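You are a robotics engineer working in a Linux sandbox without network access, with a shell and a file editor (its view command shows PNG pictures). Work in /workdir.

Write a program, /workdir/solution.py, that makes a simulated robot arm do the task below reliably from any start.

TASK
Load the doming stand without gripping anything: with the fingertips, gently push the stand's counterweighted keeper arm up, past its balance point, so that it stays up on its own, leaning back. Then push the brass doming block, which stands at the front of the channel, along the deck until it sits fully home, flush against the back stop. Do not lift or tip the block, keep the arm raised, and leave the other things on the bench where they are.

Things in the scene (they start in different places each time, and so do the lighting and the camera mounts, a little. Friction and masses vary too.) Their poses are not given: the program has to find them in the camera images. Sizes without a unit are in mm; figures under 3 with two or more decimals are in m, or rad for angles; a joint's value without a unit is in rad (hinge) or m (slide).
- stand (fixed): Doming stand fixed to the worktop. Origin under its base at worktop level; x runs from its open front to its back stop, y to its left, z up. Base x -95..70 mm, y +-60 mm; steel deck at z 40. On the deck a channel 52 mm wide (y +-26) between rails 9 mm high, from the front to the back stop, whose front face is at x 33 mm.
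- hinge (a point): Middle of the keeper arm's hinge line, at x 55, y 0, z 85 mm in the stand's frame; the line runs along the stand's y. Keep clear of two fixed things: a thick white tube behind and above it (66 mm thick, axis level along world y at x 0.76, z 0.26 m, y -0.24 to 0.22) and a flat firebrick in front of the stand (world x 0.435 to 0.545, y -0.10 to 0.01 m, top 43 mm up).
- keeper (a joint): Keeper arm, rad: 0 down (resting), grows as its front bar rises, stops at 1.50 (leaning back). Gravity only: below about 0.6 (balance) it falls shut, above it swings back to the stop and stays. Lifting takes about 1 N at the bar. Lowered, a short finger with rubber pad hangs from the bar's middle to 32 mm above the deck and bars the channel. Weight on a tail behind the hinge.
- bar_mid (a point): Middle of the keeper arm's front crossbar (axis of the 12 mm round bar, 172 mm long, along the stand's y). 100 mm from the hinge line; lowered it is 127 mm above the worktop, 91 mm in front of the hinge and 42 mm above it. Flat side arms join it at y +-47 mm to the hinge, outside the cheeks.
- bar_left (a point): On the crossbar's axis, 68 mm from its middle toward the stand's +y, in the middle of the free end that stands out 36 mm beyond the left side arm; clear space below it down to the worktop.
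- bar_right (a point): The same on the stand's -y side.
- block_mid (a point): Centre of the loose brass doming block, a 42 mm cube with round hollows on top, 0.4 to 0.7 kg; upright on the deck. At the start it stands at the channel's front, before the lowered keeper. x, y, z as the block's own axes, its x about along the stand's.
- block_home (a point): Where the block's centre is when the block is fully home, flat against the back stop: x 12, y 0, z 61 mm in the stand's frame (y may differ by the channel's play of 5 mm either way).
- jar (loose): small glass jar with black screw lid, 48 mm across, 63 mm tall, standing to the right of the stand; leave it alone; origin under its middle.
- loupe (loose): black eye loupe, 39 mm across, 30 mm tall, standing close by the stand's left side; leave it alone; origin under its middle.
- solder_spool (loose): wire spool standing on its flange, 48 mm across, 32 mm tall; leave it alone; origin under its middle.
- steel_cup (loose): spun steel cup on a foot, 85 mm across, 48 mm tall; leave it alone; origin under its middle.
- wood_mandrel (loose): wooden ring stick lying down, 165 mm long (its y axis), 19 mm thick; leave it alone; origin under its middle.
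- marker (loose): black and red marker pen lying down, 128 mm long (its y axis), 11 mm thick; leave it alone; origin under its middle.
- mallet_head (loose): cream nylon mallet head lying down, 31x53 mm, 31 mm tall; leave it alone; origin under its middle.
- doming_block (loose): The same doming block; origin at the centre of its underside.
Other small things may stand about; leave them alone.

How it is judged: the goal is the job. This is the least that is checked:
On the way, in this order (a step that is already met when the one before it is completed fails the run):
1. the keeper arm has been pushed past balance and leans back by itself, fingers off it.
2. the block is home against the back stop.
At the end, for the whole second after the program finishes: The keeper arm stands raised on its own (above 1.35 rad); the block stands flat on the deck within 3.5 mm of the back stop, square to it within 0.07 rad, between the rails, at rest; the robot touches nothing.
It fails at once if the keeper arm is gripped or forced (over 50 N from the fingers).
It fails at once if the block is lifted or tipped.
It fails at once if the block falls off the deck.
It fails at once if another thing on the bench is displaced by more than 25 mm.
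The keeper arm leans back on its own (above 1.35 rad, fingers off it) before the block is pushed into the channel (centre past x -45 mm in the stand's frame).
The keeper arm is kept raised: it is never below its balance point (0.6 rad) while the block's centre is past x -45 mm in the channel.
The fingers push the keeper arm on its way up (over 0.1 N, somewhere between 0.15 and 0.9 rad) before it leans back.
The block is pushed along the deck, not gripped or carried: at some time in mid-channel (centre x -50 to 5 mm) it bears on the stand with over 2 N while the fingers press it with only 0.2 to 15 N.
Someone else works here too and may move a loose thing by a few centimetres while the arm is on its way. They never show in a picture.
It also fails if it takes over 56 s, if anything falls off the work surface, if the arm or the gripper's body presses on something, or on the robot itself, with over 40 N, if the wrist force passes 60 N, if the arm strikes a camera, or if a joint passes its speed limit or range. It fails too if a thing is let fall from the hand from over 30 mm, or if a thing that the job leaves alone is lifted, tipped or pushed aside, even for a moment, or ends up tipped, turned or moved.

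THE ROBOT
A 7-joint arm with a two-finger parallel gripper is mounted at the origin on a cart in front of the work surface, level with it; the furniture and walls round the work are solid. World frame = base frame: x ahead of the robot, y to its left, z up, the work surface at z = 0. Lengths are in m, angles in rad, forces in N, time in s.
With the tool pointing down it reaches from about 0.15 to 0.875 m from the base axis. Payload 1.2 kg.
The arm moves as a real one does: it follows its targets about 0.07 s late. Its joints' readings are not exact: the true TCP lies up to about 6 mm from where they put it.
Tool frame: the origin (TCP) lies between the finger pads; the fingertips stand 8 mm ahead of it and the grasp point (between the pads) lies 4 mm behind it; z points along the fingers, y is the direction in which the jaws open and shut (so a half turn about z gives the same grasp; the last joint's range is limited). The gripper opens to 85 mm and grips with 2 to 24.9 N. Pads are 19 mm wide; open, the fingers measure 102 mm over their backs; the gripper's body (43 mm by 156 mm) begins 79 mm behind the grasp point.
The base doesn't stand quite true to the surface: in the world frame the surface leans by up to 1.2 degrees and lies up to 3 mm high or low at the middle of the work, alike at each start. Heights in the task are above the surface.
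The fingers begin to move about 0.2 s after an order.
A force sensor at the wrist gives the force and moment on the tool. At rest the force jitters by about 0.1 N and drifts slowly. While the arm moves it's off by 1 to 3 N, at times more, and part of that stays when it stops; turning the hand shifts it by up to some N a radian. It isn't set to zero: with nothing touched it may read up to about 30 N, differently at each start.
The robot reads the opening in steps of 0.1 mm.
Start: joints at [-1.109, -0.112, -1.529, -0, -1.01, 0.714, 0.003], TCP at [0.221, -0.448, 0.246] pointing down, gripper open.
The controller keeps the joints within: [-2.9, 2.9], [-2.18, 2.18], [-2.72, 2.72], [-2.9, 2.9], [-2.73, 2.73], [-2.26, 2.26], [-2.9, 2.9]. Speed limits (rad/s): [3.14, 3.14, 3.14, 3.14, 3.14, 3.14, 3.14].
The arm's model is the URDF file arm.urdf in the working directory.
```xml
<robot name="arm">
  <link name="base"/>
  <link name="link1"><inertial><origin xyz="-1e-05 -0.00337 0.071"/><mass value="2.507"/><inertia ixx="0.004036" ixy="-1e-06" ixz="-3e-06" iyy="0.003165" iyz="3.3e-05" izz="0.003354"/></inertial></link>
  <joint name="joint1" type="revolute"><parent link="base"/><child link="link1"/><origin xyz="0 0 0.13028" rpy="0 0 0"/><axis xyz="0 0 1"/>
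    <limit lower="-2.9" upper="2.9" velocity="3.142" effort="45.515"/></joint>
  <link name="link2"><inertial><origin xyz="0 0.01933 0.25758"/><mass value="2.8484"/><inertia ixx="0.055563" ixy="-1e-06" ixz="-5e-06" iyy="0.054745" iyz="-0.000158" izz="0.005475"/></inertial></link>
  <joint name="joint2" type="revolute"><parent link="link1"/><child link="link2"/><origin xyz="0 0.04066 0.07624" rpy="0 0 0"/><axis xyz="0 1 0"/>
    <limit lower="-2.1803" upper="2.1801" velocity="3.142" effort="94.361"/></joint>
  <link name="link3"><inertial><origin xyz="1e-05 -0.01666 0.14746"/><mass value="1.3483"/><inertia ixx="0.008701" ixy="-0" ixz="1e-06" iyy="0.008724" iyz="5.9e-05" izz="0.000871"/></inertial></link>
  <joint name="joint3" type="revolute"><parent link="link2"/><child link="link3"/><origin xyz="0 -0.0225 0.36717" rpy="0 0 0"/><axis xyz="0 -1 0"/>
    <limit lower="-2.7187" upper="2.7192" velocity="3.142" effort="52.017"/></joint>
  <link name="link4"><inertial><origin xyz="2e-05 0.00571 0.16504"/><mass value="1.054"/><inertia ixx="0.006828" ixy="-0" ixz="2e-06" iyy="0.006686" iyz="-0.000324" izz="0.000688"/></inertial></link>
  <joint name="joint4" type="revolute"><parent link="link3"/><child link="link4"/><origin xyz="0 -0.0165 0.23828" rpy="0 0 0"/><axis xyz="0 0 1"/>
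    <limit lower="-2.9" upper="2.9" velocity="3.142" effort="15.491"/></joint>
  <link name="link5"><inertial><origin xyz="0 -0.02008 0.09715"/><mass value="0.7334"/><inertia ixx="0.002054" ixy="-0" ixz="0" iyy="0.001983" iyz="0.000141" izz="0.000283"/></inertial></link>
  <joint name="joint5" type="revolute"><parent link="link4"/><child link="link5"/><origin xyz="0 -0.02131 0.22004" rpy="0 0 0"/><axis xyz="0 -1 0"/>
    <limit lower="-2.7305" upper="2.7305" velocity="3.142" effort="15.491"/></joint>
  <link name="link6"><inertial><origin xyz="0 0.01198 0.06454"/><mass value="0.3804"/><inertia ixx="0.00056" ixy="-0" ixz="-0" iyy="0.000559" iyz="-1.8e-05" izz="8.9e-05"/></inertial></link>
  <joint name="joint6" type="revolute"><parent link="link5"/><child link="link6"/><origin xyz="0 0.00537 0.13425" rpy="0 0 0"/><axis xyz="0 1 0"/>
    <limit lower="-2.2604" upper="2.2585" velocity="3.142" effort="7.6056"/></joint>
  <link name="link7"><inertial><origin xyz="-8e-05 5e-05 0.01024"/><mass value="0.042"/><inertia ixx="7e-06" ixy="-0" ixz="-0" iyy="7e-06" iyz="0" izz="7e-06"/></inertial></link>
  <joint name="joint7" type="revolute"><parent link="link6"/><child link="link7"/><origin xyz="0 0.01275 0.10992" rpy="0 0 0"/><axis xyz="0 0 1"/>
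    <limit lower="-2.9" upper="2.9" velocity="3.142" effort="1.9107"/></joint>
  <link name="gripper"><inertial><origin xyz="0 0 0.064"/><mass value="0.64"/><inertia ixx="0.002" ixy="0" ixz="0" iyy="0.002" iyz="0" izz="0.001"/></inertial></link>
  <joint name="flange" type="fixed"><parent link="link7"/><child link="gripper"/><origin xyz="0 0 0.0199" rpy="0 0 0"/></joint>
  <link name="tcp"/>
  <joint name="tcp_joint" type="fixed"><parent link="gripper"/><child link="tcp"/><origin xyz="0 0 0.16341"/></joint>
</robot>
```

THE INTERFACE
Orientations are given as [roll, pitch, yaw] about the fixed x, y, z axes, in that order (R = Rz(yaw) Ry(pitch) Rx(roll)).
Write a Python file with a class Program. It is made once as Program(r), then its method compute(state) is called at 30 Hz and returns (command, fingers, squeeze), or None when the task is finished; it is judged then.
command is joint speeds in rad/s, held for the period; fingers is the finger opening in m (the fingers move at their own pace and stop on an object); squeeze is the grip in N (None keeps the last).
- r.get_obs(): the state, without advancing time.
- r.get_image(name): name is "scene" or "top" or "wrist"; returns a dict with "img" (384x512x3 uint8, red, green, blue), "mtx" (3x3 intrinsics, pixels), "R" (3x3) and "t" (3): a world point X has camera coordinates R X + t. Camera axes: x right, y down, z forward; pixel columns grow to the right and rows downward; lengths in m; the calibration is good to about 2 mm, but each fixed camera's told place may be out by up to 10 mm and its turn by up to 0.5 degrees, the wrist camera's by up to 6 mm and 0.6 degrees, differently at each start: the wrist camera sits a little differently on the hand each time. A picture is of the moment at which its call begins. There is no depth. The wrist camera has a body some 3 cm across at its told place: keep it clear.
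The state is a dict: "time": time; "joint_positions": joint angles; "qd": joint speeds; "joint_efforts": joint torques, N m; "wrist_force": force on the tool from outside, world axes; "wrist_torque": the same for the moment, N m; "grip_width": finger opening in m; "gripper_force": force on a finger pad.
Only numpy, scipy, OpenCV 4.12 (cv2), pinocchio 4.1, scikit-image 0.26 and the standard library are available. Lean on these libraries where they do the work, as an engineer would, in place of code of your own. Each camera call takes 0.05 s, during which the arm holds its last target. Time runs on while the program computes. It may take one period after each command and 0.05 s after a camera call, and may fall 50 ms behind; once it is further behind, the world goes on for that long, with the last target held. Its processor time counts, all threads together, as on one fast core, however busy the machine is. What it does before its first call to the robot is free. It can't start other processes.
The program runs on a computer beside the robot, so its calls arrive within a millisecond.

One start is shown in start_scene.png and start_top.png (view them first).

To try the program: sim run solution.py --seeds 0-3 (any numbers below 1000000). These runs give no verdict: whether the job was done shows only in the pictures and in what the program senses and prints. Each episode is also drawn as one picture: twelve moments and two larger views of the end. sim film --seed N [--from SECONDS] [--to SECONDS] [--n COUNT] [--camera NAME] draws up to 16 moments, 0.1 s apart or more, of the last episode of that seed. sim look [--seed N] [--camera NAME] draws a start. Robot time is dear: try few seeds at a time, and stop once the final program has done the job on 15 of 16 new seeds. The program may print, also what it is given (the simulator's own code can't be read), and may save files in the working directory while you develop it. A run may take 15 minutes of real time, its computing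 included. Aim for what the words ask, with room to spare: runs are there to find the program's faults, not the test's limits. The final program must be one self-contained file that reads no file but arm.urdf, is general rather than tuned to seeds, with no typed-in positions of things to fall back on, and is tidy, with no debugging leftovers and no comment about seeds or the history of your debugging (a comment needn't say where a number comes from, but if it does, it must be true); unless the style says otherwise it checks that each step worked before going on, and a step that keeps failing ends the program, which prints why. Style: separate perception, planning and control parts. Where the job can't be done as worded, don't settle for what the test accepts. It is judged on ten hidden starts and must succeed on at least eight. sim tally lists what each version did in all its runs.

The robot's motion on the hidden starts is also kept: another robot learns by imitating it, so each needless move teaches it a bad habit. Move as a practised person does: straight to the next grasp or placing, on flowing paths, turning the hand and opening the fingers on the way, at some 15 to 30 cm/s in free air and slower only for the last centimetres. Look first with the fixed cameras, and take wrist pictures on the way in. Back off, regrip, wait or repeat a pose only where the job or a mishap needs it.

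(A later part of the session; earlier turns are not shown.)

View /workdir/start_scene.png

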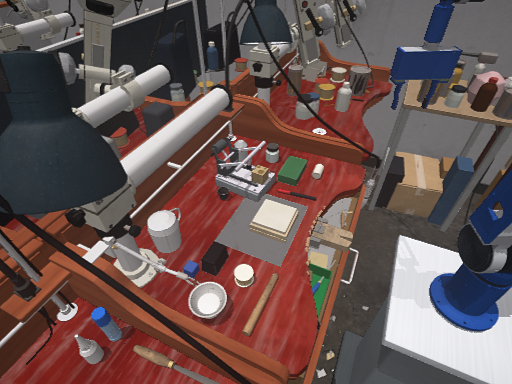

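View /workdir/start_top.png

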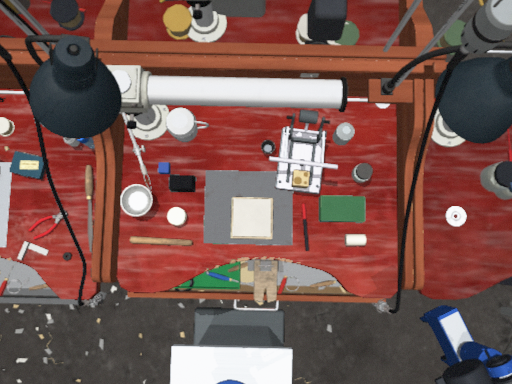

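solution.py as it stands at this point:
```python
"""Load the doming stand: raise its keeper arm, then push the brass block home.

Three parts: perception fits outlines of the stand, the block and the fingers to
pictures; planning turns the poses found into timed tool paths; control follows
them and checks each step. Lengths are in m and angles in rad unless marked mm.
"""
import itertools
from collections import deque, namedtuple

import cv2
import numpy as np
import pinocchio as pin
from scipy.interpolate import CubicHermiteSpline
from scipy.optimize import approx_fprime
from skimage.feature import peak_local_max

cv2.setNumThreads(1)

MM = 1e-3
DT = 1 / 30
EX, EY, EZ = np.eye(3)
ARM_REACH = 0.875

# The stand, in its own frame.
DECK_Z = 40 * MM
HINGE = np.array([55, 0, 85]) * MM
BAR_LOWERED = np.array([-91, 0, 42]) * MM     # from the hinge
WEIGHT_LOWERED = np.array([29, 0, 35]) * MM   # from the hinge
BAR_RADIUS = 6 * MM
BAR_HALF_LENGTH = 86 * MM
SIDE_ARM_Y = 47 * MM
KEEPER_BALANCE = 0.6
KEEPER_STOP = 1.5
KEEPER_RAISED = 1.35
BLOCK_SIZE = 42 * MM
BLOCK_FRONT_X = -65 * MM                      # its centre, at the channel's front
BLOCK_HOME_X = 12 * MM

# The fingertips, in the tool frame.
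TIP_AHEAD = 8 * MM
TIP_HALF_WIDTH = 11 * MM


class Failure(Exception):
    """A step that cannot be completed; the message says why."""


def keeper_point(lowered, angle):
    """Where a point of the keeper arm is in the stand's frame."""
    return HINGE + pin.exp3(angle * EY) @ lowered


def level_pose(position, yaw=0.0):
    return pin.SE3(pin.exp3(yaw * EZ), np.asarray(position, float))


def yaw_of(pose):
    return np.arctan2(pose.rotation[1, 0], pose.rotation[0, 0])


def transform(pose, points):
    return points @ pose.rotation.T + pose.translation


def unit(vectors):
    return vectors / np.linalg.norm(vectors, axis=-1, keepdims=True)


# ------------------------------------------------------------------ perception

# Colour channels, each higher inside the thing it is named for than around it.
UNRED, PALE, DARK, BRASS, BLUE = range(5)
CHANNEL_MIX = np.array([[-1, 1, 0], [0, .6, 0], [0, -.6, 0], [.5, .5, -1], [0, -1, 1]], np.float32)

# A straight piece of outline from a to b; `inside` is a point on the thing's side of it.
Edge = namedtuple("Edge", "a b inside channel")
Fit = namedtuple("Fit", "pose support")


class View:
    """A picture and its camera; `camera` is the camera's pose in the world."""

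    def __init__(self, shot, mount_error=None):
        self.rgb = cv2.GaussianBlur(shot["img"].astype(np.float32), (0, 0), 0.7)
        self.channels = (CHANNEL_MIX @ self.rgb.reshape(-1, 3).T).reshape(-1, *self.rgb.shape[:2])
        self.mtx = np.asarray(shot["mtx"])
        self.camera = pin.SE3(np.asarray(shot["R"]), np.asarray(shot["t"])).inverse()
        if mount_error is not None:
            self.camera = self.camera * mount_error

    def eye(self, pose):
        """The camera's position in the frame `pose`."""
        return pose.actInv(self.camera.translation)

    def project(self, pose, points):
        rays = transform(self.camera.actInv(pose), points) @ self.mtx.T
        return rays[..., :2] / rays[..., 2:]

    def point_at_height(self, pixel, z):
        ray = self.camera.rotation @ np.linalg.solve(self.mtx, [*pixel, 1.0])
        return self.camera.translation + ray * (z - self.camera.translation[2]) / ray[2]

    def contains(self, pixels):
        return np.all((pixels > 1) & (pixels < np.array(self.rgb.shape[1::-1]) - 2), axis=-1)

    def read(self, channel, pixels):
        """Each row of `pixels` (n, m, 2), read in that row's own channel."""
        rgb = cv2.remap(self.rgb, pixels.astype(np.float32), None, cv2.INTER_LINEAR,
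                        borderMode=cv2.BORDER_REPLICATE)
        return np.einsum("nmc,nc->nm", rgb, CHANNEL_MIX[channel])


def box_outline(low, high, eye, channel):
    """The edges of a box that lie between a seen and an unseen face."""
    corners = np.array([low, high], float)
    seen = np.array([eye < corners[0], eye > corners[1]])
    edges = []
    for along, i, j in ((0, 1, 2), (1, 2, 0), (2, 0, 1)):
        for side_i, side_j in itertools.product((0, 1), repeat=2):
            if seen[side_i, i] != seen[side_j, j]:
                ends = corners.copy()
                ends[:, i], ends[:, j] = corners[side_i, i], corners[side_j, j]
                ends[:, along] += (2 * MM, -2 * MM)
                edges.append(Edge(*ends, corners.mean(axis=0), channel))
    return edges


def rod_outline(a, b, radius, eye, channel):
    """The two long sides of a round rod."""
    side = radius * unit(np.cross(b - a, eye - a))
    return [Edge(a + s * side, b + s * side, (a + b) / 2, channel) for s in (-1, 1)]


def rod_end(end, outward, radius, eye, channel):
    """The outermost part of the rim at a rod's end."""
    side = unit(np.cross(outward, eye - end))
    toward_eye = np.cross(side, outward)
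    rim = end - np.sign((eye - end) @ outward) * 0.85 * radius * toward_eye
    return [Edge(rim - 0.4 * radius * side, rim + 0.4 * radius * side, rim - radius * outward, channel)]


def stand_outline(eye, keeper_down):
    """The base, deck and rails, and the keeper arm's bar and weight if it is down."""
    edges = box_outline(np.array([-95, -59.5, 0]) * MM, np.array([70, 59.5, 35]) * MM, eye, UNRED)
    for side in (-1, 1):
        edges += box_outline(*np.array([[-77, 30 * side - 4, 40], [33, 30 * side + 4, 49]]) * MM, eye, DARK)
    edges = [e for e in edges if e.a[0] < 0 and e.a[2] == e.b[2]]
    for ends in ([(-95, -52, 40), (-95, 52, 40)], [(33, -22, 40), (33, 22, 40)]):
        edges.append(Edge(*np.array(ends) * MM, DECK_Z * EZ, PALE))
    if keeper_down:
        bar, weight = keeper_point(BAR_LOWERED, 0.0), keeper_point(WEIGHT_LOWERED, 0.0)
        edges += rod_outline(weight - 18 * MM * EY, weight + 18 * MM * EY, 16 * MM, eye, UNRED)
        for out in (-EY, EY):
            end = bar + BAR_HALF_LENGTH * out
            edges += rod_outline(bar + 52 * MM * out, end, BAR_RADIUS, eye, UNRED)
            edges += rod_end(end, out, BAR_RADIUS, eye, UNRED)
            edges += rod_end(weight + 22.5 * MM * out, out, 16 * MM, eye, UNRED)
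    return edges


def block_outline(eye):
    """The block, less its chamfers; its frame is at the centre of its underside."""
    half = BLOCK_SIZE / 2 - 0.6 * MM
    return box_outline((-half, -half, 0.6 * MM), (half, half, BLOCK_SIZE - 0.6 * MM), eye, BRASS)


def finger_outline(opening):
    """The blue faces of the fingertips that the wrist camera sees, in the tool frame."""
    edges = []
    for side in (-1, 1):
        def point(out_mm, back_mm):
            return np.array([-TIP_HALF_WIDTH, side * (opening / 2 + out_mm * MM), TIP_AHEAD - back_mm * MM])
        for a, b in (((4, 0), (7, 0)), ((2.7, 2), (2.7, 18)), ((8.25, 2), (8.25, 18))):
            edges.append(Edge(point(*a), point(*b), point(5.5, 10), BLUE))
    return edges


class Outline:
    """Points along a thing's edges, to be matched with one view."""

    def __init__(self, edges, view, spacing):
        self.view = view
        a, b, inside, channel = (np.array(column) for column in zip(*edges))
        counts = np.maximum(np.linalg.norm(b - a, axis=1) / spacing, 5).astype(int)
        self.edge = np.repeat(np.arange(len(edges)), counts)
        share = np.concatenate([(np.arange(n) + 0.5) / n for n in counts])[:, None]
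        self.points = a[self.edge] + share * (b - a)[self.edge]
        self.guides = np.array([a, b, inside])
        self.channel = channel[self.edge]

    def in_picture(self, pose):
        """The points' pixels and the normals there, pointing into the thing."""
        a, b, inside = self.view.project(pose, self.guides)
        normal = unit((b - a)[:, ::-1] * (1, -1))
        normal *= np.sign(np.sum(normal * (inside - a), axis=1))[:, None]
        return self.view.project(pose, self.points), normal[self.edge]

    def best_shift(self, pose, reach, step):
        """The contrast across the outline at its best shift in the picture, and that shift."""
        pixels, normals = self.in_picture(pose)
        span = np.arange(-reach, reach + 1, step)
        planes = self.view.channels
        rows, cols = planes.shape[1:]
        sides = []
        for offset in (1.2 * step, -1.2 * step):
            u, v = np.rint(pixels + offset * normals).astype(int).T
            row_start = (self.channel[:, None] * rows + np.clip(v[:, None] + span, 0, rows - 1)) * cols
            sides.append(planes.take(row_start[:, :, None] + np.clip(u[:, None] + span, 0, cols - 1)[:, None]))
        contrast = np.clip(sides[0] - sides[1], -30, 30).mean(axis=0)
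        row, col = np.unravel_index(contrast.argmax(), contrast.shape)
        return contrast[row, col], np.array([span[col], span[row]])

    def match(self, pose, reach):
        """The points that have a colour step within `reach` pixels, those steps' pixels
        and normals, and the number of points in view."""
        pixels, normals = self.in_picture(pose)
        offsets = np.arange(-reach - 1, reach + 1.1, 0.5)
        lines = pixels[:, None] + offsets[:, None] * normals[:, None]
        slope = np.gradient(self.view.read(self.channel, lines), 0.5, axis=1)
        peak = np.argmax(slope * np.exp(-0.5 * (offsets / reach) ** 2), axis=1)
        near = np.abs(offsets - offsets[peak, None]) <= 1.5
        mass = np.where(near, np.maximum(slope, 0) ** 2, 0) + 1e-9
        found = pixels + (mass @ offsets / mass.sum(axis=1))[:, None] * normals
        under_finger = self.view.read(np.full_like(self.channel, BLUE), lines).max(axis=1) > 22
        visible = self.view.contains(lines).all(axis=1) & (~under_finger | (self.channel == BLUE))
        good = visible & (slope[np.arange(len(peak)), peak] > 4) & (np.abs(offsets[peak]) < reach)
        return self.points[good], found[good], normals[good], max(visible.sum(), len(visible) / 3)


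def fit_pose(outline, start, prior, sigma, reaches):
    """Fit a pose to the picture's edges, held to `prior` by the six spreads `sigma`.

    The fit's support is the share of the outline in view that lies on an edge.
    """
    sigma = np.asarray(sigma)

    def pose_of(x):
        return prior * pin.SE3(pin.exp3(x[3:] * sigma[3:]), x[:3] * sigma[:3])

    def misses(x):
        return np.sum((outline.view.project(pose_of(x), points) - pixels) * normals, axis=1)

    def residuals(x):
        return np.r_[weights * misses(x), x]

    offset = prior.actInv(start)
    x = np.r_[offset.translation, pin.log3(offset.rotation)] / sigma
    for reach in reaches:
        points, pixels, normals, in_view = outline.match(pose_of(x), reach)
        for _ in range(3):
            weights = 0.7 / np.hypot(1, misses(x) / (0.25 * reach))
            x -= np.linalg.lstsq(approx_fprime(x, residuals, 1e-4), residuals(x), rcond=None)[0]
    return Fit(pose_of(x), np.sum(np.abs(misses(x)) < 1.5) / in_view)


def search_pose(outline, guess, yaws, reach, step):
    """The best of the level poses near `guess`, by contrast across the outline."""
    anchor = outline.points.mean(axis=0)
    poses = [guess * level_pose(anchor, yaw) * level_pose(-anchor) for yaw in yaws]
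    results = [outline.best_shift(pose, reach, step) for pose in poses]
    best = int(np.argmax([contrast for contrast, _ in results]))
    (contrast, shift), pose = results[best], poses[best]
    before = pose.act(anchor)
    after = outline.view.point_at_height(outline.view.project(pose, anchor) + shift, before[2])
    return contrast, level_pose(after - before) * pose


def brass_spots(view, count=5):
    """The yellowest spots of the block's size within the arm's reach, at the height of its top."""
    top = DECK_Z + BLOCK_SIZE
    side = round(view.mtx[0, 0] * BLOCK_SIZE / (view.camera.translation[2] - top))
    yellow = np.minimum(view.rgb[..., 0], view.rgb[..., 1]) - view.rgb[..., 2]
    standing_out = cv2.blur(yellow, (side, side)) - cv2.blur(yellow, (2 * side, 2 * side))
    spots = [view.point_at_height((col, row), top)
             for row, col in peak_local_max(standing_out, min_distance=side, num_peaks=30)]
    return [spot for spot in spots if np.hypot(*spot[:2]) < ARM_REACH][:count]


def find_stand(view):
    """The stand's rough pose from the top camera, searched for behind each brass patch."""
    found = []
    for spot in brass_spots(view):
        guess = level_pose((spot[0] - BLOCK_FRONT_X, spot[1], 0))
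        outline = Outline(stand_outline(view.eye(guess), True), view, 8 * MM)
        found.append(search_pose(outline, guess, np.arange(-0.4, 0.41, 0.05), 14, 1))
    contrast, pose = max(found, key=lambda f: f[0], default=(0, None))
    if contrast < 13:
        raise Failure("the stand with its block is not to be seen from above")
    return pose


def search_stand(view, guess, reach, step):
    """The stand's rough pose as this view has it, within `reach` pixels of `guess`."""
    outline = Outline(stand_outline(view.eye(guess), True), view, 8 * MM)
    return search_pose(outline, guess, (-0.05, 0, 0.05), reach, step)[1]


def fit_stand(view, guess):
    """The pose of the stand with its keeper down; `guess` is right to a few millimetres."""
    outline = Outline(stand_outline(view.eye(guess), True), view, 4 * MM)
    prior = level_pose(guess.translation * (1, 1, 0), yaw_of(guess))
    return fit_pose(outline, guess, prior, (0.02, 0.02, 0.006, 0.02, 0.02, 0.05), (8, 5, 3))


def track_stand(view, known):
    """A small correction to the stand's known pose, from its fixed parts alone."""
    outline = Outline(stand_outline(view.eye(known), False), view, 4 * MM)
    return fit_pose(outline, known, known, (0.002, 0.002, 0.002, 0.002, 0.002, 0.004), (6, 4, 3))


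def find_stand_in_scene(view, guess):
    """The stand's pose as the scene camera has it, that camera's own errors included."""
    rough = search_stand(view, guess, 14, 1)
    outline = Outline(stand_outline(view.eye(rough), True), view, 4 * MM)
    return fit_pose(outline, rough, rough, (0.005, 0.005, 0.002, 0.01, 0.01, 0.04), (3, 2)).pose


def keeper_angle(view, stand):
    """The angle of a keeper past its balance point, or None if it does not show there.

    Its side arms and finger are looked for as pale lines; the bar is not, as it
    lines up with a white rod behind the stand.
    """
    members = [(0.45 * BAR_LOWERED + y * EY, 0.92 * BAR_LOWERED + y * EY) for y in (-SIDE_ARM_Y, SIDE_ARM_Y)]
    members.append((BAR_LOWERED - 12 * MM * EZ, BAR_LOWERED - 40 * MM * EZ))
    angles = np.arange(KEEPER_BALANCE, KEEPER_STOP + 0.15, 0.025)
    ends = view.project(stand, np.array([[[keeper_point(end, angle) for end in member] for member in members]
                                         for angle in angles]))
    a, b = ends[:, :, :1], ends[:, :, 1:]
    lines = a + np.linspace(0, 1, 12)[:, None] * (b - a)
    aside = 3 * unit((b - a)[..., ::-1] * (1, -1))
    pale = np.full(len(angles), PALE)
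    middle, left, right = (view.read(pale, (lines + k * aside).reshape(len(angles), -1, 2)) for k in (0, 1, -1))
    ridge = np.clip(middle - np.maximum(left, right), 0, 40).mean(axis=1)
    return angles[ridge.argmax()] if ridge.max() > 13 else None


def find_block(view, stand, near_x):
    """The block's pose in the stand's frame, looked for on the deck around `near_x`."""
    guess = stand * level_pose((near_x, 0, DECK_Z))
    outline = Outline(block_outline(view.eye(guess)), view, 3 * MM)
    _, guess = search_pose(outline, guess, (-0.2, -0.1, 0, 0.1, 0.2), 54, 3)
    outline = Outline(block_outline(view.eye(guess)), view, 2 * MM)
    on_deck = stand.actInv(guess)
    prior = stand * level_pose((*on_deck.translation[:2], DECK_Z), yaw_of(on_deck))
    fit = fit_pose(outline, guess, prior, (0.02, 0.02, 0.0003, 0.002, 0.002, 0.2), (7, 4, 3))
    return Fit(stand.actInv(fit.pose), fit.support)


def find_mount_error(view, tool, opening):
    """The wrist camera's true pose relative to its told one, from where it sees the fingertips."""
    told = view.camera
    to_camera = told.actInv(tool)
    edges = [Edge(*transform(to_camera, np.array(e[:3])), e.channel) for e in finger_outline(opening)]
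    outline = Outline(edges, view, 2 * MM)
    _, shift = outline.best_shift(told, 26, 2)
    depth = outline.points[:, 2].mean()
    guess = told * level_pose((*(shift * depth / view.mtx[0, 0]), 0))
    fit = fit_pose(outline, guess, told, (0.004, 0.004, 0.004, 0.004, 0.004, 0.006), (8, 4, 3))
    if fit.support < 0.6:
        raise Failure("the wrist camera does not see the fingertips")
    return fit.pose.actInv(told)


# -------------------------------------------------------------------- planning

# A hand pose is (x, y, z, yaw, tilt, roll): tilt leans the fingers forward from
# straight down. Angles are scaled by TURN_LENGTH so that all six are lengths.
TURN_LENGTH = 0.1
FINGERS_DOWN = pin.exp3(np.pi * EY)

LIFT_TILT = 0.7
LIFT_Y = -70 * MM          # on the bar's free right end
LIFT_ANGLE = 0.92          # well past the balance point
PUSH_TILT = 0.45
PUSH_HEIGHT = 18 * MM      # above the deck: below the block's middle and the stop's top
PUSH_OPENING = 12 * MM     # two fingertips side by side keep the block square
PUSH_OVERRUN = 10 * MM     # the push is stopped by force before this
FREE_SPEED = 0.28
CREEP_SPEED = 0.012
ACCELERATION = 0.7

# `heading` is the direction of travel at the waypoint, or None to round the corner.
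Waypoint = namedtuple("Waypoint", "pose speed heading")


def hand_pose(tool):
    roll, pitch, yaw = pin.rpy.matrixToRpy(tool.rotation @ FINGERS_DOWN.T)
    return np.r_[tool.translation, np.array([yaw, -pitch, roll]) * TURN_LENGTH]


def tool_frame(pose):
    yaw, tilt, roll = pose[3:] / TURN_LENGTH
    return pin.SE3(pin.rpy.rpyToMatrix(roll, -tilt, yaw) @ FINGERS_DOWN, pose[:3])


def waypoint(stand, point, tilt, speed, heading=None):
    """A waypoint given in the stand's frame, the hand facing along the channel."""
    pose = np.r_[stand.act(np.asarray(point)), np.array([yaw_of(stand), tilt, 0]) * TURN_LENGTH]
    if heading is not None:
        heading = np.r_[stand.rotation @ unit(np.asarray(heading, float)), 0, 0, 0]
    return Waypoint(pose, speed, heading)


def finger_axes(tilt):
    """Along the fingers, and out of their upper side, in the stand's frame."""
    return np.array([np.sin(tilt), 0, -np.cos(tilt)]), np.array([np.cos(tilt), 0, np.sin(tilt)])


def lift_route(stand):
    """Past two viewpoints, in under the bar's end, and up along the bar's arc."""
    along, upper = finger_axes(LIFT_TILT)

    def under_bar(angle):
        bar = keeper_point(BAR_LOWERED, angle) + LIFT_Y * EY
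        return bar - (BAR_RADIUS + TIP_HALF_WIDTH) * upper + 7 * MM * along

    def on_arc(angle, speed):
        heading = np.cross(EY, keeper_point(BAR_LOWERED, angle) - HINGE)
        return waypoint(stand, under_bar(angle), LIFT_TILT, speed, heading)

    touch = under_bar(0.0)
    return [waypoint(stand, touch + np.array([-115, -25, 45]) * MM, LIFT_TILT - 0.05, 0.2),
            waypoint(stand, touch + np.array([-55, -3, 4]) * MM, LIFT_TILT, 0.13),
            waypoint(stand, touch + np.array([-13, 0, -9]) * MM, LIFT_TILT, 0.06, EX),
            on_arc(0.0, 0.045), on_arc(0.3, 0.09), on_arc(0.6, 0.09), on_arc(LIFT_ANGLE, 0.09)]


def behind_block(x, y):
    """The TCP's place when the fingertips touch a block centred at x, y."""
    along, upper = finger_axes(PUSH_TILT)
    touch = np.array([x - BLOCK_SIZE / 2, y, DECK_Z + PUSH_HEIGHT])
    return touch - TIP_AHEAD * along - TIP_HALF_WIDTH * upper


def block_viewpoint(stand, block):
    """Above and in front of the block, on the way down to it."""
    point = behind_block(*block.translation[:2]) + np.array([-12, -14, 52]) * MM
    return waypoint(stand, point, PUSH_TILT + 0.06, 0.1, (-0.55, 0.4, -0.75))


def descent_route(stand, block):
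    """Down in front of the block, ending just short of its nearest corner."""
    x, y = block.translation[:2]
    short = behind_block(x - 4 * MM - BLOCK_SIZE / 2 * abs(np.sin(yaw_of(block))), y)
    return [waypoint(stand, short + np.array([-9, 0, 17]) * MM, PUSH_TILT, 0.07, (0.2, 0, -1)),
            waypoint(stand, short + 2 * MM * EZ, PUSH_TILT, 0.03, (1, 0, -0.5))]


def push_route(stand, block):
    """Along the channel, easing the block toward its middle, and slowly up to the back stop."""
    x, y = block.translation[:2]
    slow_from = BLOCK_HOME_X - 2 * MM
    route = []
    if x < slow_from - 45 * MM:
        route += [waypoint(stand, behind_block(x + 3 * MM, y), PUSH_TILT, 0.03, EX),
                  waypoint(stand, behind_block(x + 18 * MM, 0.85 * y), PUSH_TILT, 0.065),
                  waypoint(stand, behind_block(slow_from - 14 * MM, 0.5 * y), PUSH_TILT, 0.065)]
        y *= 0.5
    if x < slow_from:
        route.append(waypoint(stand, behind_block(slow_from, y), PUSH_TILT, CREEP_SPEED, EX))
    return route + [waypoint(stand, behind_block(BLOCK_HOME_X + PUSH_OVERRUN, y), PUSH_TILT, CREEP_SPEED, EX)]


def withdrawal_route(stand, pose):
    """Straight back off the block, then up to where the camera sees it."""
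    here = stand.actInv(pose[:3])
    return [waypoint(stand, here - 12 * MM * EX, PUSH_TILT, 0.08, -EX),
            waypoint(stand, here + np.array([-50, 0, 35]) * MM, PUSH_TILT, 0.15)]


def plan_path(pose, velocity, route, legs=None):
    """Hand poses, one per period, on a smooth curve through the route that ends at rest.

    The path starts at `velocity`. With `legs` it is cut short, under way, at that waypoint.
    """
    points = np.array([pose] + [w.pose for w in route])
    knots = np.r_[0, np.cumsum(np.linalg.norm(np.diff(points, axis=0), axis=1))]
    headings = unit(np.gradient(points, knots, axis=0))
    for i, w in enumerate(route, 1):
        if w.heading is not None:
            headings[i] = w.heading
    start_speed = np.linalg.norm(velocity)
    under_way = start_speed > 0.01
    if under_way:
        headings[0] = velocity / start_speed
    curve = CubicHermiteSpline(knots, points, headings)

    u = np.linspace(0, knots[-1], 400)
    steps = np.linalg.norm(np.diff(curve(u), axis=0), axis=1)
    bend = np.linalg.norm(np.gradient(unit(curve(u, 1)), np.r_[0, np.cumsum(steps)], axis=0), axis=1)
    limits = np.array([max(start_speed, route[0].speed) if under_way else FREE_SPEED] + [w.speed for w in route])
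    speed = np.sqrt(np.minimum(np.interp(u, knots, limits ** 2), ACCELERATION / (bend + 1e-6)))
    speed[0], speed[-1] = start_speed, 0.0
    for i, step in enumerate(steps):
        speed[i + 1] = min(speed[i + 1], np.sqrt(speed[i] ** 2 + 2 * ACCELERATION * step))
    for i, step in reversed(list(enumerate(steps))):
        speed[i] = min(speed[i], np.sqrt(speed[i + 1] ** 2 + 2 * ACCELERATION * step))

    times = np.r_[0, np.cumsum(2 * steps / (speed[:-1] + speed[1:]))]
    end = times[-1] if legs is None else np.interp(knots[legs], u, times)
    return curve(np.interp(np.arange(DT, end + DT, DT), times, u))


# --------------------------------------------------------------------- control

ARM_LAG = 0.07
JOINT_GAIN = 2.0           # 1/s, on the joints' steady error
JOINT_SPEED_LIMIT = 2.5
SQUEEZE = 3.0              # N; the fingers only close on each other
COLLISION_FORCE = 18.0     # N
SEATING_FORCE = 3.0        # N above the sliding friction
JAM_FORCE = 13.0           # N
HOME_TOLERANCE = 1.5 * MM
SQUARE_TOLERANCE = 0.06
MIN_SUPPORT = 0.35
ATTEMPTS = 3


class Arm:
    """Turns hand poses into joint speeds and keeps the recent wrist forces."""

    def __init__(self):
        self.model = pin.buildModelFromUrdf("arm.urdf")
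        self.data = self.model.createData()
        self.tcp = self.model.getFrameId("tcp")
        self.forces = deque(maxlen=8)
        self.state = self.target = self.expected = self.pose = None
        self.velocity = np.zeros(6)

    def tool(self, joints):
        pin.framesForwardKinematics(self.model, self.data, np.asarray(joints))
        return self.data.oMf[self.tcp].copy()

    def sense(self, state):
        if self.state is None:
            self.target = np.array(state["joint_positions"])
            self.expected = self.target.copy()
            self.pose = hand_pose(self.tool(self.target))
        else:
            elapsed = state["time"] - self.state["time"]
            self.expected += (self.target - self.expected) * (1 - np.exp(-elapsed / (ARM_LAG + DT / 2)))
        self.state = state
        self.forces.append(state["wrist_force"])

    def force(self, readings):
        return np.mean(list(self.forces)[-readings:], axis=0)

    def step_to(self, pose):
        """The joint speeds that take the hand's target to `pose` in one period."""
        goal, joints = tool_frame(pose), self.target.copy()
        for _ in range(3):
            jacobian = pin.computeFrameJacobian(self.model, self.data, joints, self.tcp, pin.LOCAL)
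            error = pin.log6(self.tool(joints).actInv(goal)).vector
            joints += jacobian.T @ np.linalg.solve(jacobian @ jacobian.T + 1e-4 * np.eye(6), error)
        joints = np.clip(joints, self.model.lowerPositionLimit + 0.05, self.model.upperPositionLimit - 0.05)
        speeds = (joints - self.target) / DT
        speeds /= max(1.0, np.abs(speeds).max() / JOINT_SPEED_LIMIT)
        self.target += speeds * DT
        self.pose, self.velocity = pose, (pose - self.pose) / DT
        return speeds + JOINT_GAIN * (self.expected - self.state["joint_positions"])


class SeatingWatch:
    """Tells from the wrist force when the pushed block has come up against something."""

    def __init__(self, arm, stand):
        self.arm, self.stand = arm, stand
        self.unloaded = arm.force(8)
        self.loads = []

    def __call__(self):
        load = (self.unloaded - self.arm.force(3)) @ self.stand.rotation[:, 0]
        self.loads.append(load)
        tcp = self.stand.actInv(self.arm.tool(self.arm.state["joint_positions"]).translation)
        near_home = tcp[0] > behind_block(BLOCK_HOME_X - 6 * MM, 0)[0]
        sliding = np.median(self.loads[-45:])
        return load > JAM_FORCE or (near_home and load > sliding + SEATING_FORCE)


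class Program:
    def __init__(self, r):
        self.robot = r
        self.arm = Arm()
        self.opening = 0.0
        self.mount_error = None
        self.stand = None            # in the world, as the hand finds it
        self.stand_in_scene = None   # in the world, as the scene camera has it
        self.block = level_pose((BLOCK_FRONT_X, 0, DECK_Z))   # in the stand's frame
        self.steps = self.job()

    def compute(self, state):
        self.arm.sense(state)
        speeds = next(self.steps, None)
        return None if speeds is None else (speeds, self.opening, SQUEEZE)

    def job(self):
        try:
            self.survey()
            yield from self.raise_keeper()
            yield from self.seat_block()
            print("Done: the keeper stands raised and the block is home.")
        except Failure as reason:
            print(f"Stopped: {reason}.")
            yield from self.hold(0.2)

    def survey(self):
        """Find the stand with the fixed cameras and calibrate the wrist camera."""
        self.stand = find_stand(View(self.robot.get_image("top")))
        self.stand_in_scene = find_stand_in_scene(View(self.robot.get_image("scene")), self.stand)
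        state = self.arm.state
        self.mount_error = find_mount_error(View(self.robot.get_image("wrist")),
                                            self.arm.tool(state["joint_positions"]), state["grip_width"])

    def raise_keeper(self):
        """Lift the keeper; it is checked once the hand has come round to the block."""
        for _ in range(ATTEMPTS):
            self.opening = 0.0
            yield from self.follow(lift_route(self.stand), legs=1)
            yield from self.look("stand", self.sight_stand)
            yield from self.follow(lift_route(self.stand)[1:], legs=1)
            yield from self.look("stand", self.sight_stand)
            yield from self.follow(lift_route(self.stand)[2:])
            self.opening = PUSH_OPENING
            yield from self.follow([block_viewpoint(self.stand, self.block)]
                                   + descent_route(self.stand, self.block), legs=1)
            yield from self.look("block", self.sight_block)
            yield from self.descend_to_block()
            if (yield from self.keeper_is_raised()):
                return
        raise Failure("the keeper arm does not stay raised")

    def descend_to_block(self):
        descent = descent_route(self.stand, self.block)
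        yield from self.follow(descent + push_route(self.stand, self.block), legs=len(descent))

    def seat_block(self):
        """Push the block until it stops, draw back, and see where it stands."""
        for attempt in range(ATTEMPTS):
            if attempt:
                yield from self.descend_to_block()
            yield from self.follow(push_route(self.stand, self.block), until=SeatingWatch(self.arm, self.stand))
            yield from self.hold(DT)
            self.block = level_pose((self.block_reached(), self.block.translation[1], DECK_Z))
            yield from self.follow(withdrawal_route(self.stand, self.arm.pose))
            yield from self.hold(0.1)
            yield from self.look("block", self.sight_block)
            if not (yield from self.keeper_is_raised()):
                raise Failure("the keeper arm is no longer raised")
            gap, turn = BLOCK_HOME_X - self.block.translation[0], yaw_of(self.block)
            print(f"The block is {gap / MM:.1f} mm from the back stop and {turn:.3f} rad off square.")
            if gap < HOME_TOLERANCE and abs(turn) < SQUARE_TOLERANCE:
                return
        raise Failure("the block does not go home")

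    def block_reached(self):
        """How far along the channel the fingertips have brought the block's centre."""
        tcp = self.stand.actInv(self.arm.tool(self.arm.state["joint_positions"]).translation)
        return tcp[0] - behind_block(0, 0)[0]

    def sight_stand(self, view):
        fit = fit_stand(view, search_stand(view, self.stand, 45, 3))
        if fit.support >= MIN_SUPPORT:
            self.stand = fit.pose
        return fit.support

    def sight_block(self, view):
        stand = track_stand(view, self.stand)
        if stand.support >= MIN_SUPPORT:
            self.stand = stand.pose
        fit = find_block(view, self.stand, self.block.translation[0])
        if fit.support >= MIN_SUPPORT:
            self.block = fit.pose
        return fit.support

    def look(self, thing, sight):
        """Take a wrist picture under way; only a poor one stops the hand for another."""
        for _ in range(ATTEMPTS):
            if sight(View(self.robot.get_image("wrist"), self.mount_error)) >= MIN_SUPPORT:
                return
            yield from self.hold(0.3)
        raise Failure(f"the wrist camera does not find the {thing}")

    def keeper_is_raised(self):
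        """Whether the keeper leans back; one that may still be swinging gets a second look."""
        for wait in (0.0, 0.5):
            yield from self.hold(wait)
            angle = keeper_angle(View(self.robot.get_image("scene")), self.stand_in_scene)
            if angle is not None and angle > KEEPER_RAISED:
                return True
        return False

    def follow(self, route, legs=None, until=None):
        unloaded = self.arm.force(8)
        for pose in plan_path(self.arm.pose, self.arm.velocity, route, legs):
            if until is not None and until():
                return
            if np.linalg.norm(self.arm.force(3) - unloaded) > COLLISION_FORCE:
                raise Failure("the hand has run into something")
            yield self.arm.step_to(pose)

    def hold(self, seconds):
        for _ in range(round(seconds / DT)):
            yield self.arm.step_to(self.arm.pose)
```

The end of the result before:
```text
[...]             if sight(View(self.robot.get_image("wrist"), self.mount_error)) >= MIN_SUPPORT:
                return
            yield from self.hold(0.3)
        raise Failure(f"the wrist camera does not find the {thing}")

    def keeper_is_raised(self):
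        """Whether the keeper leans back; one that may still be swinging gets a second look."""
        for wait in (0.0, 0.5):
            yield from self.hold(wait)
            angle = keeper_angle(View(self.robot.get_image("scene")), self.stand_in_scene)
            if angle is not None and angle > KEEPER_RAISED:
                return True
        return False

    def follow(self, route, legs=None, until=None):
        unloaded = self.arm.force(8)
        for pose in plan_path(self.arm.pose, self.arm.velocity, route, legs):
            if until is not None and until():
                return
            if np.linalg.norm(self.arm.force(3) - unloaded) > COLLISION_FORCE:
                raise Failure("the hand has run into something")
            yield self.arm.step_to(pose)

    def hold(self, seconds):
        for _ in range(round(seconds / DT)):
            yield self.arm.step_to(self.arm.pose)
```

```bash
cd /workdir; python3 - <<'E'
s=open('solution.py').read()
s=s.replace('short + np.array([-9, 0, 17])','short + np.array([-9, 0, 18])').replace('short + 2 * MM * EZ, PUSH_TILT, 0.03, (1, 0, -0.5)','short + 3 * MM * EZ, PUSH_TILT, 0.03, (1, 0, -0.4)')
s=s.replace('behind_block(x + 3 * MM, y), PUSH','behind_block(x + 3 * MM, y) + 2 * MM * EZ, PUSH').replace('0.85 * y), PUSH','0.85 * y) + 0.7 * MM * EZ, PUSH')
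s=s.replace('''    """Along the channel, easing the block toward its middle, and slowly up to the back stop."""''','''    """Along the channel, easing the block toward its middle, and slowly up to the back stop.

    The fingertips sink a little on the way, so that their friction holds the block down.
    """''')
s=s.replace('''        self.block = level_pose((BLOCK_FRONT_X, 0, DECK_Z))   # in the stand's frame
''','''        # In the stand's frame. Until the block is sighted this only says where to look.
        self.block = level_pose((BLOCK_FRONT_X, 0, DECK_Z))
''')
s=s.replace('''    def force(self, readings):''','''    def tcp_in(self, frame):
        return frame.actInv(self.tool(self.state["joint_positions"]).translation)

    def force(self, readings):''')
s=s.replace('''        tcp = self.stand.actInv(self.arm.tool(self.arm.state["joint_positions"]).translation)
        near_home = tcp[0] >''','''        near_home = self.arm.tcp_in(self.stand)[0] >''')
a=s.index('    def block_reached');b=s.index('    def sight_stand');s=s[:a]+s[b:]
s=s.replace('''            self.block = level_pose((self.block_reached(), self''','''            reached = self.arm.tcp_in(self.stand)[0] - behind_block(0, 0)[0]
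            self.block = level_pose((reached, self''')
open('solution.py','w').write(s)
E
sed -n '1,/^# -* planning/p' solution.py; sim run solution.py --seeds 1000-1005
```

```text
"""Load the doming stand: raise its keeper arm, then push the brass block home.

Three parts: perception fits outlines of the stand, the block and the fingers to
pictures; planning turns the poses found into timed tool paths; control follows
them and checks each step. Lengths are in m and angles in rad unless marked mm.
"""
import itertools
from collections import deque, namedtuple

import cv2
import numpy as np
import pinocchio as pin
from scipy.interpolate import CubicHermiteSpline
from scipy.optimize import approx_fprime
from skimage.feature import peak_local_max

cv2.setNumThreads(1)

MM = 1e-3
DT = 1 / 30
EX, EY, EZ = np.eye(3)
ARM_REACH = 0.875

# The stand, in its own frame.
DECK_Z = 40 * MM
HINGE = np.array([55, 0, 85]) * MM
BAR_LOWERED = np.array([-91, 0, 42]) * MM     # from the hinge
WEIGHT_LOWERED = np.array([29, 0, 35]) * MM   # from the hinge
BAR_RADIUS = 6 * MM
BAR_HALF_LENGTH = 86 * MM
SIDE_ARM_Y = 47 * MM
KEEPER_BALANCE = 0.6
KEEPER_STOP = 1.5
KEEPER_RAISED = 1.35
BLOCK_SIZE = 42 * MM
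BLOCK_FRONT_X = -65 * MM                      # its centre, at the channel's front
BLOCK_HOME_X = 12 * MM

# The fingertips, in the tool frame.
TIP_AHEAD = 8 * MM
TIP_HALF_WIDTH = 11 * MM


class Failure(Exception):
    """A step that cannot be completed; the message says why."""


def keeper_point(lowered, angle):
    """Where a point of the keeper arm is in the stand's frame."""
    return HINGE + pin.exp3(angle * EY) @ lowered


def level_pose(position, yaw=0.0):
    return pin.SE3(pin.exp3(yaw * EZ), np.asarray(position, float))


def yaw_of(pose):
    return np.arctan2(pose.rotation[1, 0], pose.rotation[0, 0])


def transform(pose, points):
    return points @ pose.rotation.T + pose.translation


def unit(vectors):
    return vectors / np.linalg.norm(vectors, axis=-1, keepdims=True)


# ------------------------------------------------------------------ perception

# Colour channels, each higher inside the thing it is named for than around it.
UNRED, PALE, DARK, BRASS, BLUE = range(5)
CHANNEL_MIX = np.array([[-1, 1, 0], [0, .6, 0], [0, -.6, 0], [.5, .5, -1], [0, -1, 1]], np.float32)

# A straight piece of outline from a to b; `inside` is a point on the thing's side of it.
Edge = namedtuple("Edge", "a b inside channel")
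Fit = namedtuple("Fit", "pose support")


class View:
    """A picture and its camera; `camera` is the camera's pose in the world."""

    def __init__(self, shot, mount_error=None):
        self.rgb = cv2.GaussianBlur(shot["img"].astype(np.float32), (0, 0), 0.7)
        self.channels = (CHANNEL_MIX @ self.rgb.reshape(-1, 3).T).reshape(-1, *self.rgb.shape[:2])
        self.mtx = np.asarray(shot["mtx"])
        self.camera = pin.SE3(np.asarray(shot["R"]), np.asarray(shot["t"])).inverse()
        if mount_error is not None:
            self.camera = self.camera * mount_error

    def eye(self, pose):
        """The camera's position in the frame `pose`."""
        return pose.actInv(self.camera.translation)

    def project(self, pose, points):
        rays = transform(self.camera.actInv(pose), points) @ self.mtx.T
        return rays[..., :2] / rays[..., 2:]

    def point_at_height(self, pixel, z):
        ray = self.camera.rotation @ np.linalg.solve(self.mtx, [*pixel, 1.0])
        return self.camera.translation + ray * (z - self.camera.translation[2]) / ray[2]

    def contains(self, pixels):
        return np.all((pixels > 1) & (pixels < np.array(self.rgb.shape[1::-1]) - 2), axis=-1)

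    def read(self, channel, pixels):
        """Each row of `pixels` (n, m, 2), read in that row's own channel."""
        rgb = cv2.remap(self.rgb, pixels.astype(np.float32), None, cv2.INTER_LINEAR,
                        borderMode=cv2.BORDER_REPLICATE)
        return np.einsum("nmc,nc->nm", rgb, CHANNEL_MIX[channel])


def box_outline(low, high, eye, channel):
    """The edges of a box that lie between a seen and an unseen face."""
    corners = np.array([low, high], float)
    seen = np.array([eye < corners[0], eye > corners[1]])
    edges = []
    for along, i, j in ((0, 1, 2), (1, 2, 0), (2, 0, 1)):
        for side_i, side_j in itertools.product((0, 1), repeat=2):
            if seen[side_i, i] != seen[side_j, j]:
                ends = corners.copy()
                ends[:, i], ends[:, j] = corners[side_i, i], corners[side_j, j]
                ends[:, along] += (2 * MM, -2 * MM)
                edges.append(Edge(*ends, corners.mean(axis=0), channel))
    return edges


def rod_outline(a, b, radius, eye, channel):
    """The two long sides of a round rod."""
    side = radius * unit(np.cross(b - a, eye - a))
    return [Edge(a + s * side, b + s * side, (a + b) / 2, channel) for s in (-1, 1)]


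def rod_end(end, outward, radius, eye, channel):
    """The outermost part of the rim at a rod's end."""
    side = unit(np.cross(outward, eye - end))
    toward_eye = np.cross(side, outward)
    rim = end - np.sign((eye - end) @ outward) * 0.85 * radius * toward_eye
    return [Edge(rim - 0.4 * radius * side, rim + 0.4 * radius * side, rim - radius * outward, channel)]


def stand_outline(eye, keeper_down):
    """The base, deck and rails, and the keeper arm's bar and weight if it is down."""
    edges = box_outline(np.array([-95, -59.5, 0]) * MM, np.array([70, 59.5, 35]) * MM, eye, UNRED)
    for side in (-1, 1):
        edges += box_outline(*np.array([[-77, 30 * side - 4, 40], [33, 30 * side + 4, 49]]) * MM, eye, DARK)
    edges = [e for e in edges if e.a[0] < 0 and e.a[2] == e.b[2]]
    for ends in ([(-95, -52, 40), (-95, 52, 40)], [(33, -22, 40), (33, 22, 40)]):
        edges.append(Edge(*np.array(ends) * MM, DECK_Z * EZ, PALE))
    if keeper_down:
        bar, weight = keeper_point(BAR_LOWERED, 0.0), keeper_point(WEIGHT_LOWERED, 0.0)
        edges += rod_outline(weight - 18 * MM * EY, weight + 18 * MM * EY, 16 * MM, eye, UNRED)
        for out in (-EY, EY):
            end = bar + BAR_HALF_LENGTH * out
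            edges += rod_outline(bar + 52 * MM * out, end, BAR_RADIUS, eye, UNRED)
            edges += rod_end(end, out, BAR_RADIUS, eye, UNRED)
            edges += rod_end(weight + 22.5 * MM * out, out, 16 * MM, eye, UNRED)
    return edges


def block_outline(eye):
    """The block, less its chamfers; its frame is at the centre of its underside."""
    half = BLOCK_SIZE / 2 - 0.6 * MM
    return box_outline((-half, -half, 0.6 * MM), (half, half, BLOCK_SIZE - 0.6 * MM), eye, BRASS)


def finger_outline(opening):
    """The blue faces of the fingertips that the wrist camera sees, in the tool frame."""
    edges = []
    for side in (-1, 1):
        def point(out_mm, back_mm):
            return np.array([-TIP_HALF_WIDTH, side * (opening / 2 + out_mm * MM), TIP_AHEAD - back_mm * MM])
        for a, b in (((4, 0), (7, 0)), ((2.7, 2), (2.7, 18)), ((8.25, 2), (8.25, 18))):
            edges.append(Edge(point(*a), point(*b), point(5.5, 10), BLUE))
    return edges


class Outline:
    """Points along a thing's edges, to be matched with one view."""

    def __init__(self, edges, view, spacing):
        self.view = view
        a, b, inside, channel = (np.array(column) for column in zip(*edges))
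        counts = np.maximum(np.linalg.norm(b - a, axis=1) / spacing, 5).astype(int)
        self.edge = np.repeat(np.arange(len(edges)), counts)
        share = np.concatenate([(np.arange(n) + 0.5) / n for n in counts])[:, None]
        self.points = a[self.edge] + share * (b - a)[self.edge]
        self.guides = np.array([a, b, inside])
        self.channel = channel[self.edge]

    def in_picture(self, pose):
        """The points' pixels and the normals there, pointing into the thing."""
        a, b, inside = self.view.project(pose, self.guides)
        normal = unit((b - a)[:, ::-1] * (1, -1))
        normal *= np.sign(np.sum(normal * (inside - a), axis=1))[:, None]
        return self.view.project(pose, self.points), normal[self.edge]

    def best_shift(self, pose, reach, step):
        """The contrast across the outline at its best shift in the picture, and that shift."""
        pixels, normals = self.in_picture(pose)
        span = np.arange(-reach, reach + 1, step)
        planes = self.view.channels
        rows, cols = planes.shape[1:]
        sides = []
        for offset in (1.2 * step, -1.2 * step):
            u, v = np.rint(pixels + offset * normals).astype(int).T
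            row_start = (self.channel[:, None] * rows + np.clip(v[:, None] + span, 0, rows - 1)) * cols
            sides.append(planes.take(row_start[:, :, None] + np.clip(u[:, None] + span, 0, cols - 1)[:, None]))
        contrast = np.clip(sides[0] - sides[1], -30, 30).mean(axis=0)
        row, col = np.unravel_index(contrast.argmax(), contrast.shape)
        return contrast[row, col], np.array([span[col], span[row]])

    def match(self, pose, reach):
        """The points that have a colour step within `reach` pixels, those steps' pixels
        and normals, and the number of points in view."""
        pixels, normals = self.in_picture(pose)
        offsets = np.arange(-reach - 1, reach + 1.1, 0.5)
        lines = pixels[:, None] + offsets[:, None] * normals[:, None]
        slope = np.gradient(self.view.read(self.channel, lines), 0.5, axis=1)
        peak = np.argmax(slope * np.exp(-0.5 * (offsets / reach) ** 2), axis=1)
        near = np.abs(offsets - offsets[peak, None]) <= 1.5
        mass = np.where(near, np.maximum(slope, 0) ** 2, 0) + 1e-9
        found = pixels + (mass @ offsets / mass.sum(axis=1))[:, None] * normals
        under_finger = self.view.read(np.full_like(self.channel, BLUE), lines).max(axis=1) > 22
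        visible = self.view.contains(lines).all(axis=1) & (~under_finger | (self.channel == BLUE))
        good = visible & (slope[np.arange(len(peak)), peak] > 4) & (np.abs(offsets[peak]) < reach)
        return self.points[good], found[good], normals[good], max(visible.sum(), len(visible) / 3)


def fit_pose(outline, start, prior, sigma, reaches):
    """Fit a pose to the picture's edges, held to `prior` by the six spreads `sigma`.

    The fit's support is the share of the outline in view that lies on an edge.
    """
    sigma = np.asarray(sigma)

    def pose_of(x):
        return prior * pin.SE3(pin.exp3(x[3:] * sigma[3:]), x[:3] * sigma[:3])

    def misses(x):
        return np.sum((outline.view.project(pose_of(x), points) - pixels) * normals, axis=1)

    def residuals(x):
        return np.r_[weights * misses(x), x]

    offset = prior.actInv(start)
    x = np.r_[offset.translation, pin.log3(offset.rotation)] / sigma
    for reach in reaches:
        points, pixels, normals, in_view = outline.match(pose_of(x), reach)
        for _ in range(3):
            weights = 0.7 / np.hypot(1, misses(x) / (0.25 * reach))
            x -= np.linalg.lstsq(approx_fprime(x, residuals, 1e-4), residuals(x), rcond=None)[0]
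    return Fit(pose_of(x), np.sum(np.abs(misses(x)) < 1.5) / in_view)


def search_pose(outline, guess, yaws, reach, step):
    """The best of the level poses near `guess`, by contrast across the outline."""
    anchor = outline.points.mean(axis=0)
    poses = [guess * level_pose(anchor, yaw) * level_pose(-anchor) for yaw in yaws]
    results = [outline.best_shift(pose, reach, step) for pose in poses]
    best = int(np.argmax([contrast for contrast, _ in results]))
    (contrast, shift), pose = results[best], poses[best]
    before = pose.act(anchor)
    after = outline.view.point_at_height(outline.view.project(pose, anchor) + shift, before[2])
    return contrast, level_pose(after - before) * pose


def brass_spots(view, count=5):
    """The yellowest spots of the block's size within the arm's reach, at the height of its top."""
    top = DECK_Z + BLOCK_SIZE
    side = round(view.mtx[0, 0] * BLOCK_SIZE / (view.camera.translation[2] - top))
    yellow = np.minimum(view.rgb[..., 0], view.rgb[..., 1]) - view.rgb[..., 2]
    standing_out = cv2.blur(yellow, (side, side)) - cv2.blur(yellow, (2 * side, 2 * side))
    spots = [view.point_at_height((col, row), top)
             for row, col in peak_local_max(standing_out, min_distance=side, num_peaks=30)]
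    return [spot for spot in spots if np.hypot(*spot[:2]) < ARM_REACH][:count]


def find_stand(view):
    """The stand's rough pose from the top camera, searched for behind each brass patch."""
    found = []
    for spot in brass_spots(view):
        guess = level_pose((spot[0] - BLOCK_FRONT_X, spot[1], 0))
        outline = Outline(stand_outline(view.eye(guess), True), view, 8 * MM)
        found.append(search_pose(outline, guess, np.arange(-0.4, 0.41, 0.05), 14, 1))
    contrast, pose = max(found, key=lambda f: f[0], default=(0, None))
    if contrast < 13:
        raise Failure("the stand with its block is not to be seen from above")
    return pose


def search_stand(view, guess, reach, step):
    """The stand's rough pose as this view has it, within `reach` pixels of `guess`."""
    outline = Outline(stand_outline(view.eye(guess), True), view, 8 * MM)
    return search_pose(outline, guess, (-0.05, 0, 0.05), reach, step)[1]


def fit_stand(view, guess):
    """The pose of the stand with its keeper down; `guess` is right to a few millimetres."""
    outline = Outline(stand_outline(view.eye(guess), True), view, 4 * MM)
    prior = level_pose(guess.translation * (1, 1, 0), yaw_of(guess))
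    return fit_pose(outline, guess, prior, (0.02, 0.02, 0.006, 0.02, 0.02, 0.05), (8, 5, 3))


def track_stand(view, known):
    """A small correction to the stand's known pose, from its fixed parts alone."""
    outline = Outline(stand_outline(view.eye(known), False), view, 4 * MM)
    return fit_pose(outline, known, known, (0.002, 0.002, 0.002, 0.002, 0.002, 0.004), (6, 4, 3))


def find_stand_in_scene(view, guess):
    """The stand's pose as the scene camera has it, that camera's own errors included."""
    rough = search_stand(view, guess, 14, 1)
    outline = Outline(stand_outline(view.eye(rough), True), view, 4 * MM)
    return fit_pose(outline, rough, rough, (0.005, 0.005, 0.002, 0.01, 0.01, 0.04), (3, 2)).pose


def keeper_angle(view, stand):
    """The angle of a keeper past its balance point, or None if it does not show there.

    Its side arms and finger are looked for as pale lines; the bar is not, as it
    lines up with a white rod behind the stand.
    """
    members = [(0.45 * BAR_LOWERED + y * EY, 0.92 * BAR_LOWERED + y * EY) for y in (-SIDE_ARM_Y, SIDE_ARM_Y)]
    members.append((BAR_LOWERED - 12 * MM * EZ, BAR_LOWERED - 40 * MM * EZ))
    angles = np.arange(KEEPER_BALANCE, KEEPER_STOP + 0.15, 0.025)
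    ends = view.project(stand, np.array([[[keeper_point(end, angle) for end in member] for member in members]
                                         for angle in angles]))
    a, b = ends[:, :, :1], ends[:, :, 1:]
    lines = a + np.linspace(0, 1, 12)[:, None] * (b - a)
    aside = 3 * unit((b - a)[..., ::-1] * (1, -1))
    pale = np.full(len(angles), PALE)
    middle, left, right = (view.read(pale, (lines + k * aside).reshape(len(angles), -1, 2)) for k in (0, 1, -1))
    ridge = np.clip(middle - np.maximum(left, right), 0, 40).mean(axis=1)
    return angles[ridge.argmax()] if ridge.max() > 13 else None


def find_block(view, stand, near_x):
    """The block's pose in the stand's frame, looked for on the deck around `near_x`."""
    guess = stand * level_pose((near_x, 0, DECK_Z))
    outline = Outline(block_outline(view.eye(guess)), view, 3 * MM)
    _, guess = search_pose(outline, guess, (-0.2, -0.1, 0, 0.1, 0.2), 54, 3)
    outline = Outline(block_outline(view.eye(guess)), view, 2 * MM)
    on_deck = stand.actInv(guess)
    prior = stand * level_pose((*on_deck.translation[:2], DECK_Z), yaw_of(on_deck))
    fit = fit_pose(outline, guess, prior, (0.02, 0.02, 0.0003, 0.002, 0.002, 0.2), (7, 4, 3))
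    return Fit(stand.actInv(fit.pose), fit.support)


def find_mount_error(view, tool, opening):
    """The wrist camera's true pose relative to its told one, from where it sees the fingertips."""
    told = view.camera
    to_camera = told.actInv(tool)
    edges = [Edge(*transform(to_camera, np.array(e[:3])), e.channel) for e in finger_outline(opening)]
    outline = Outline(edges, view, 2 * MM)
    _, shift = outline.best_shift(told, 26, 2)
    depth = outline.points[:, 2].mean()
    guess = told * level_pose((*(shift * depth / view.mtx[0, 0]), 0))
    fit = fit_pose(outline, guess, told, (0.004, 0.004, 0.004, 0.004, 0.004, 0.006), (8, 4, 3))
    if fit.support < 0.6:
        raise Failure("the wrist camera does not see the fingertips")
    return fit.pose.actInv(told)


# -------------------------------------------------------------------- planning
seed 1000: ran (10.98 s)
  peaks (forces smoothed over 0.04 s; joint_speed as a share of its limit): {'wrist_N': 10.73, 'joint_speed': 0.19}
  printed:
    The block is -0.8 mm from the back stop and -0.007 rad off square.
    Done: the keeper stands raised and the block is home.
seed 1001: ran (10.95 s)
  peaks (forces smoothed over 0.04 s; joint_speed as a share of its limit): {'wrist_N': 9.84, 'joint_speed': 0.35}
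  printed:
    The block is -1.2 mm from the back stop and 0.003 rad off square.
    Done: the keeper stands raised and the block is home.
seed 1002: ran (11.05 s)
  peaks (forces smoothed over 0.04 s; joint_speed as a share of its limit): {'wrist_N': 10.48, 'joint_speed': 0.21}
  printed:
    The block is -0.9 mm from the back stop and 0.016 rad off square.
    Done: the keeper stands raised and the block is home.
seed 1003: ran (10.78 s)
  peaks (forces smoothed over 0.04 s; joint_speed as a share of its limit): {'wrist_N': 9.78, 'joint_speed': 0.28}
  printed:
    The block is -1.0 mm from the back stop and -0.008 rad off square.
    Done: the keeper stands raised and the block is home.
seed 1004: ran (11.72 s)
  peaks (forces smoothed over 0.04 s; joint_speed as a share of its limit): {'wrist_N': 9.35, 'joint_speed': 0.28}
  printed:
    The block is -0.8 mm from the back stop and -0.002 rad off square.
    Done: the keeper stands raised and the block is home.
seed 1005: ran (12.08 s)
  peaks (forces smoothed over 0.04 s; joint_speed as a share of its limit): {'wrist_N': 9.02, 'joint_speed': 0.19}
  printed:
    The block is -0.4 mm from the back stop and 0.011 rad off square.
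    Done: the keeper stands raised and the block is home.
seed 1000 drawn, picture: /workdir/pics/film_15_1000.png
seed 1001 drawn, picture: /workdir/pics/film_15_1001.png
seed 1002 drawn, picture: /workdir/pics/film_15_1002.png
seed 1003 drawn, picture: /workdir/pics/film_15_1003.png
seed 1004 drawn, picture: /workdir/pics/film_15_1004.png
seed 1005 drawn, picture: /workdir/pics/film_15_1005.png
6 run
```

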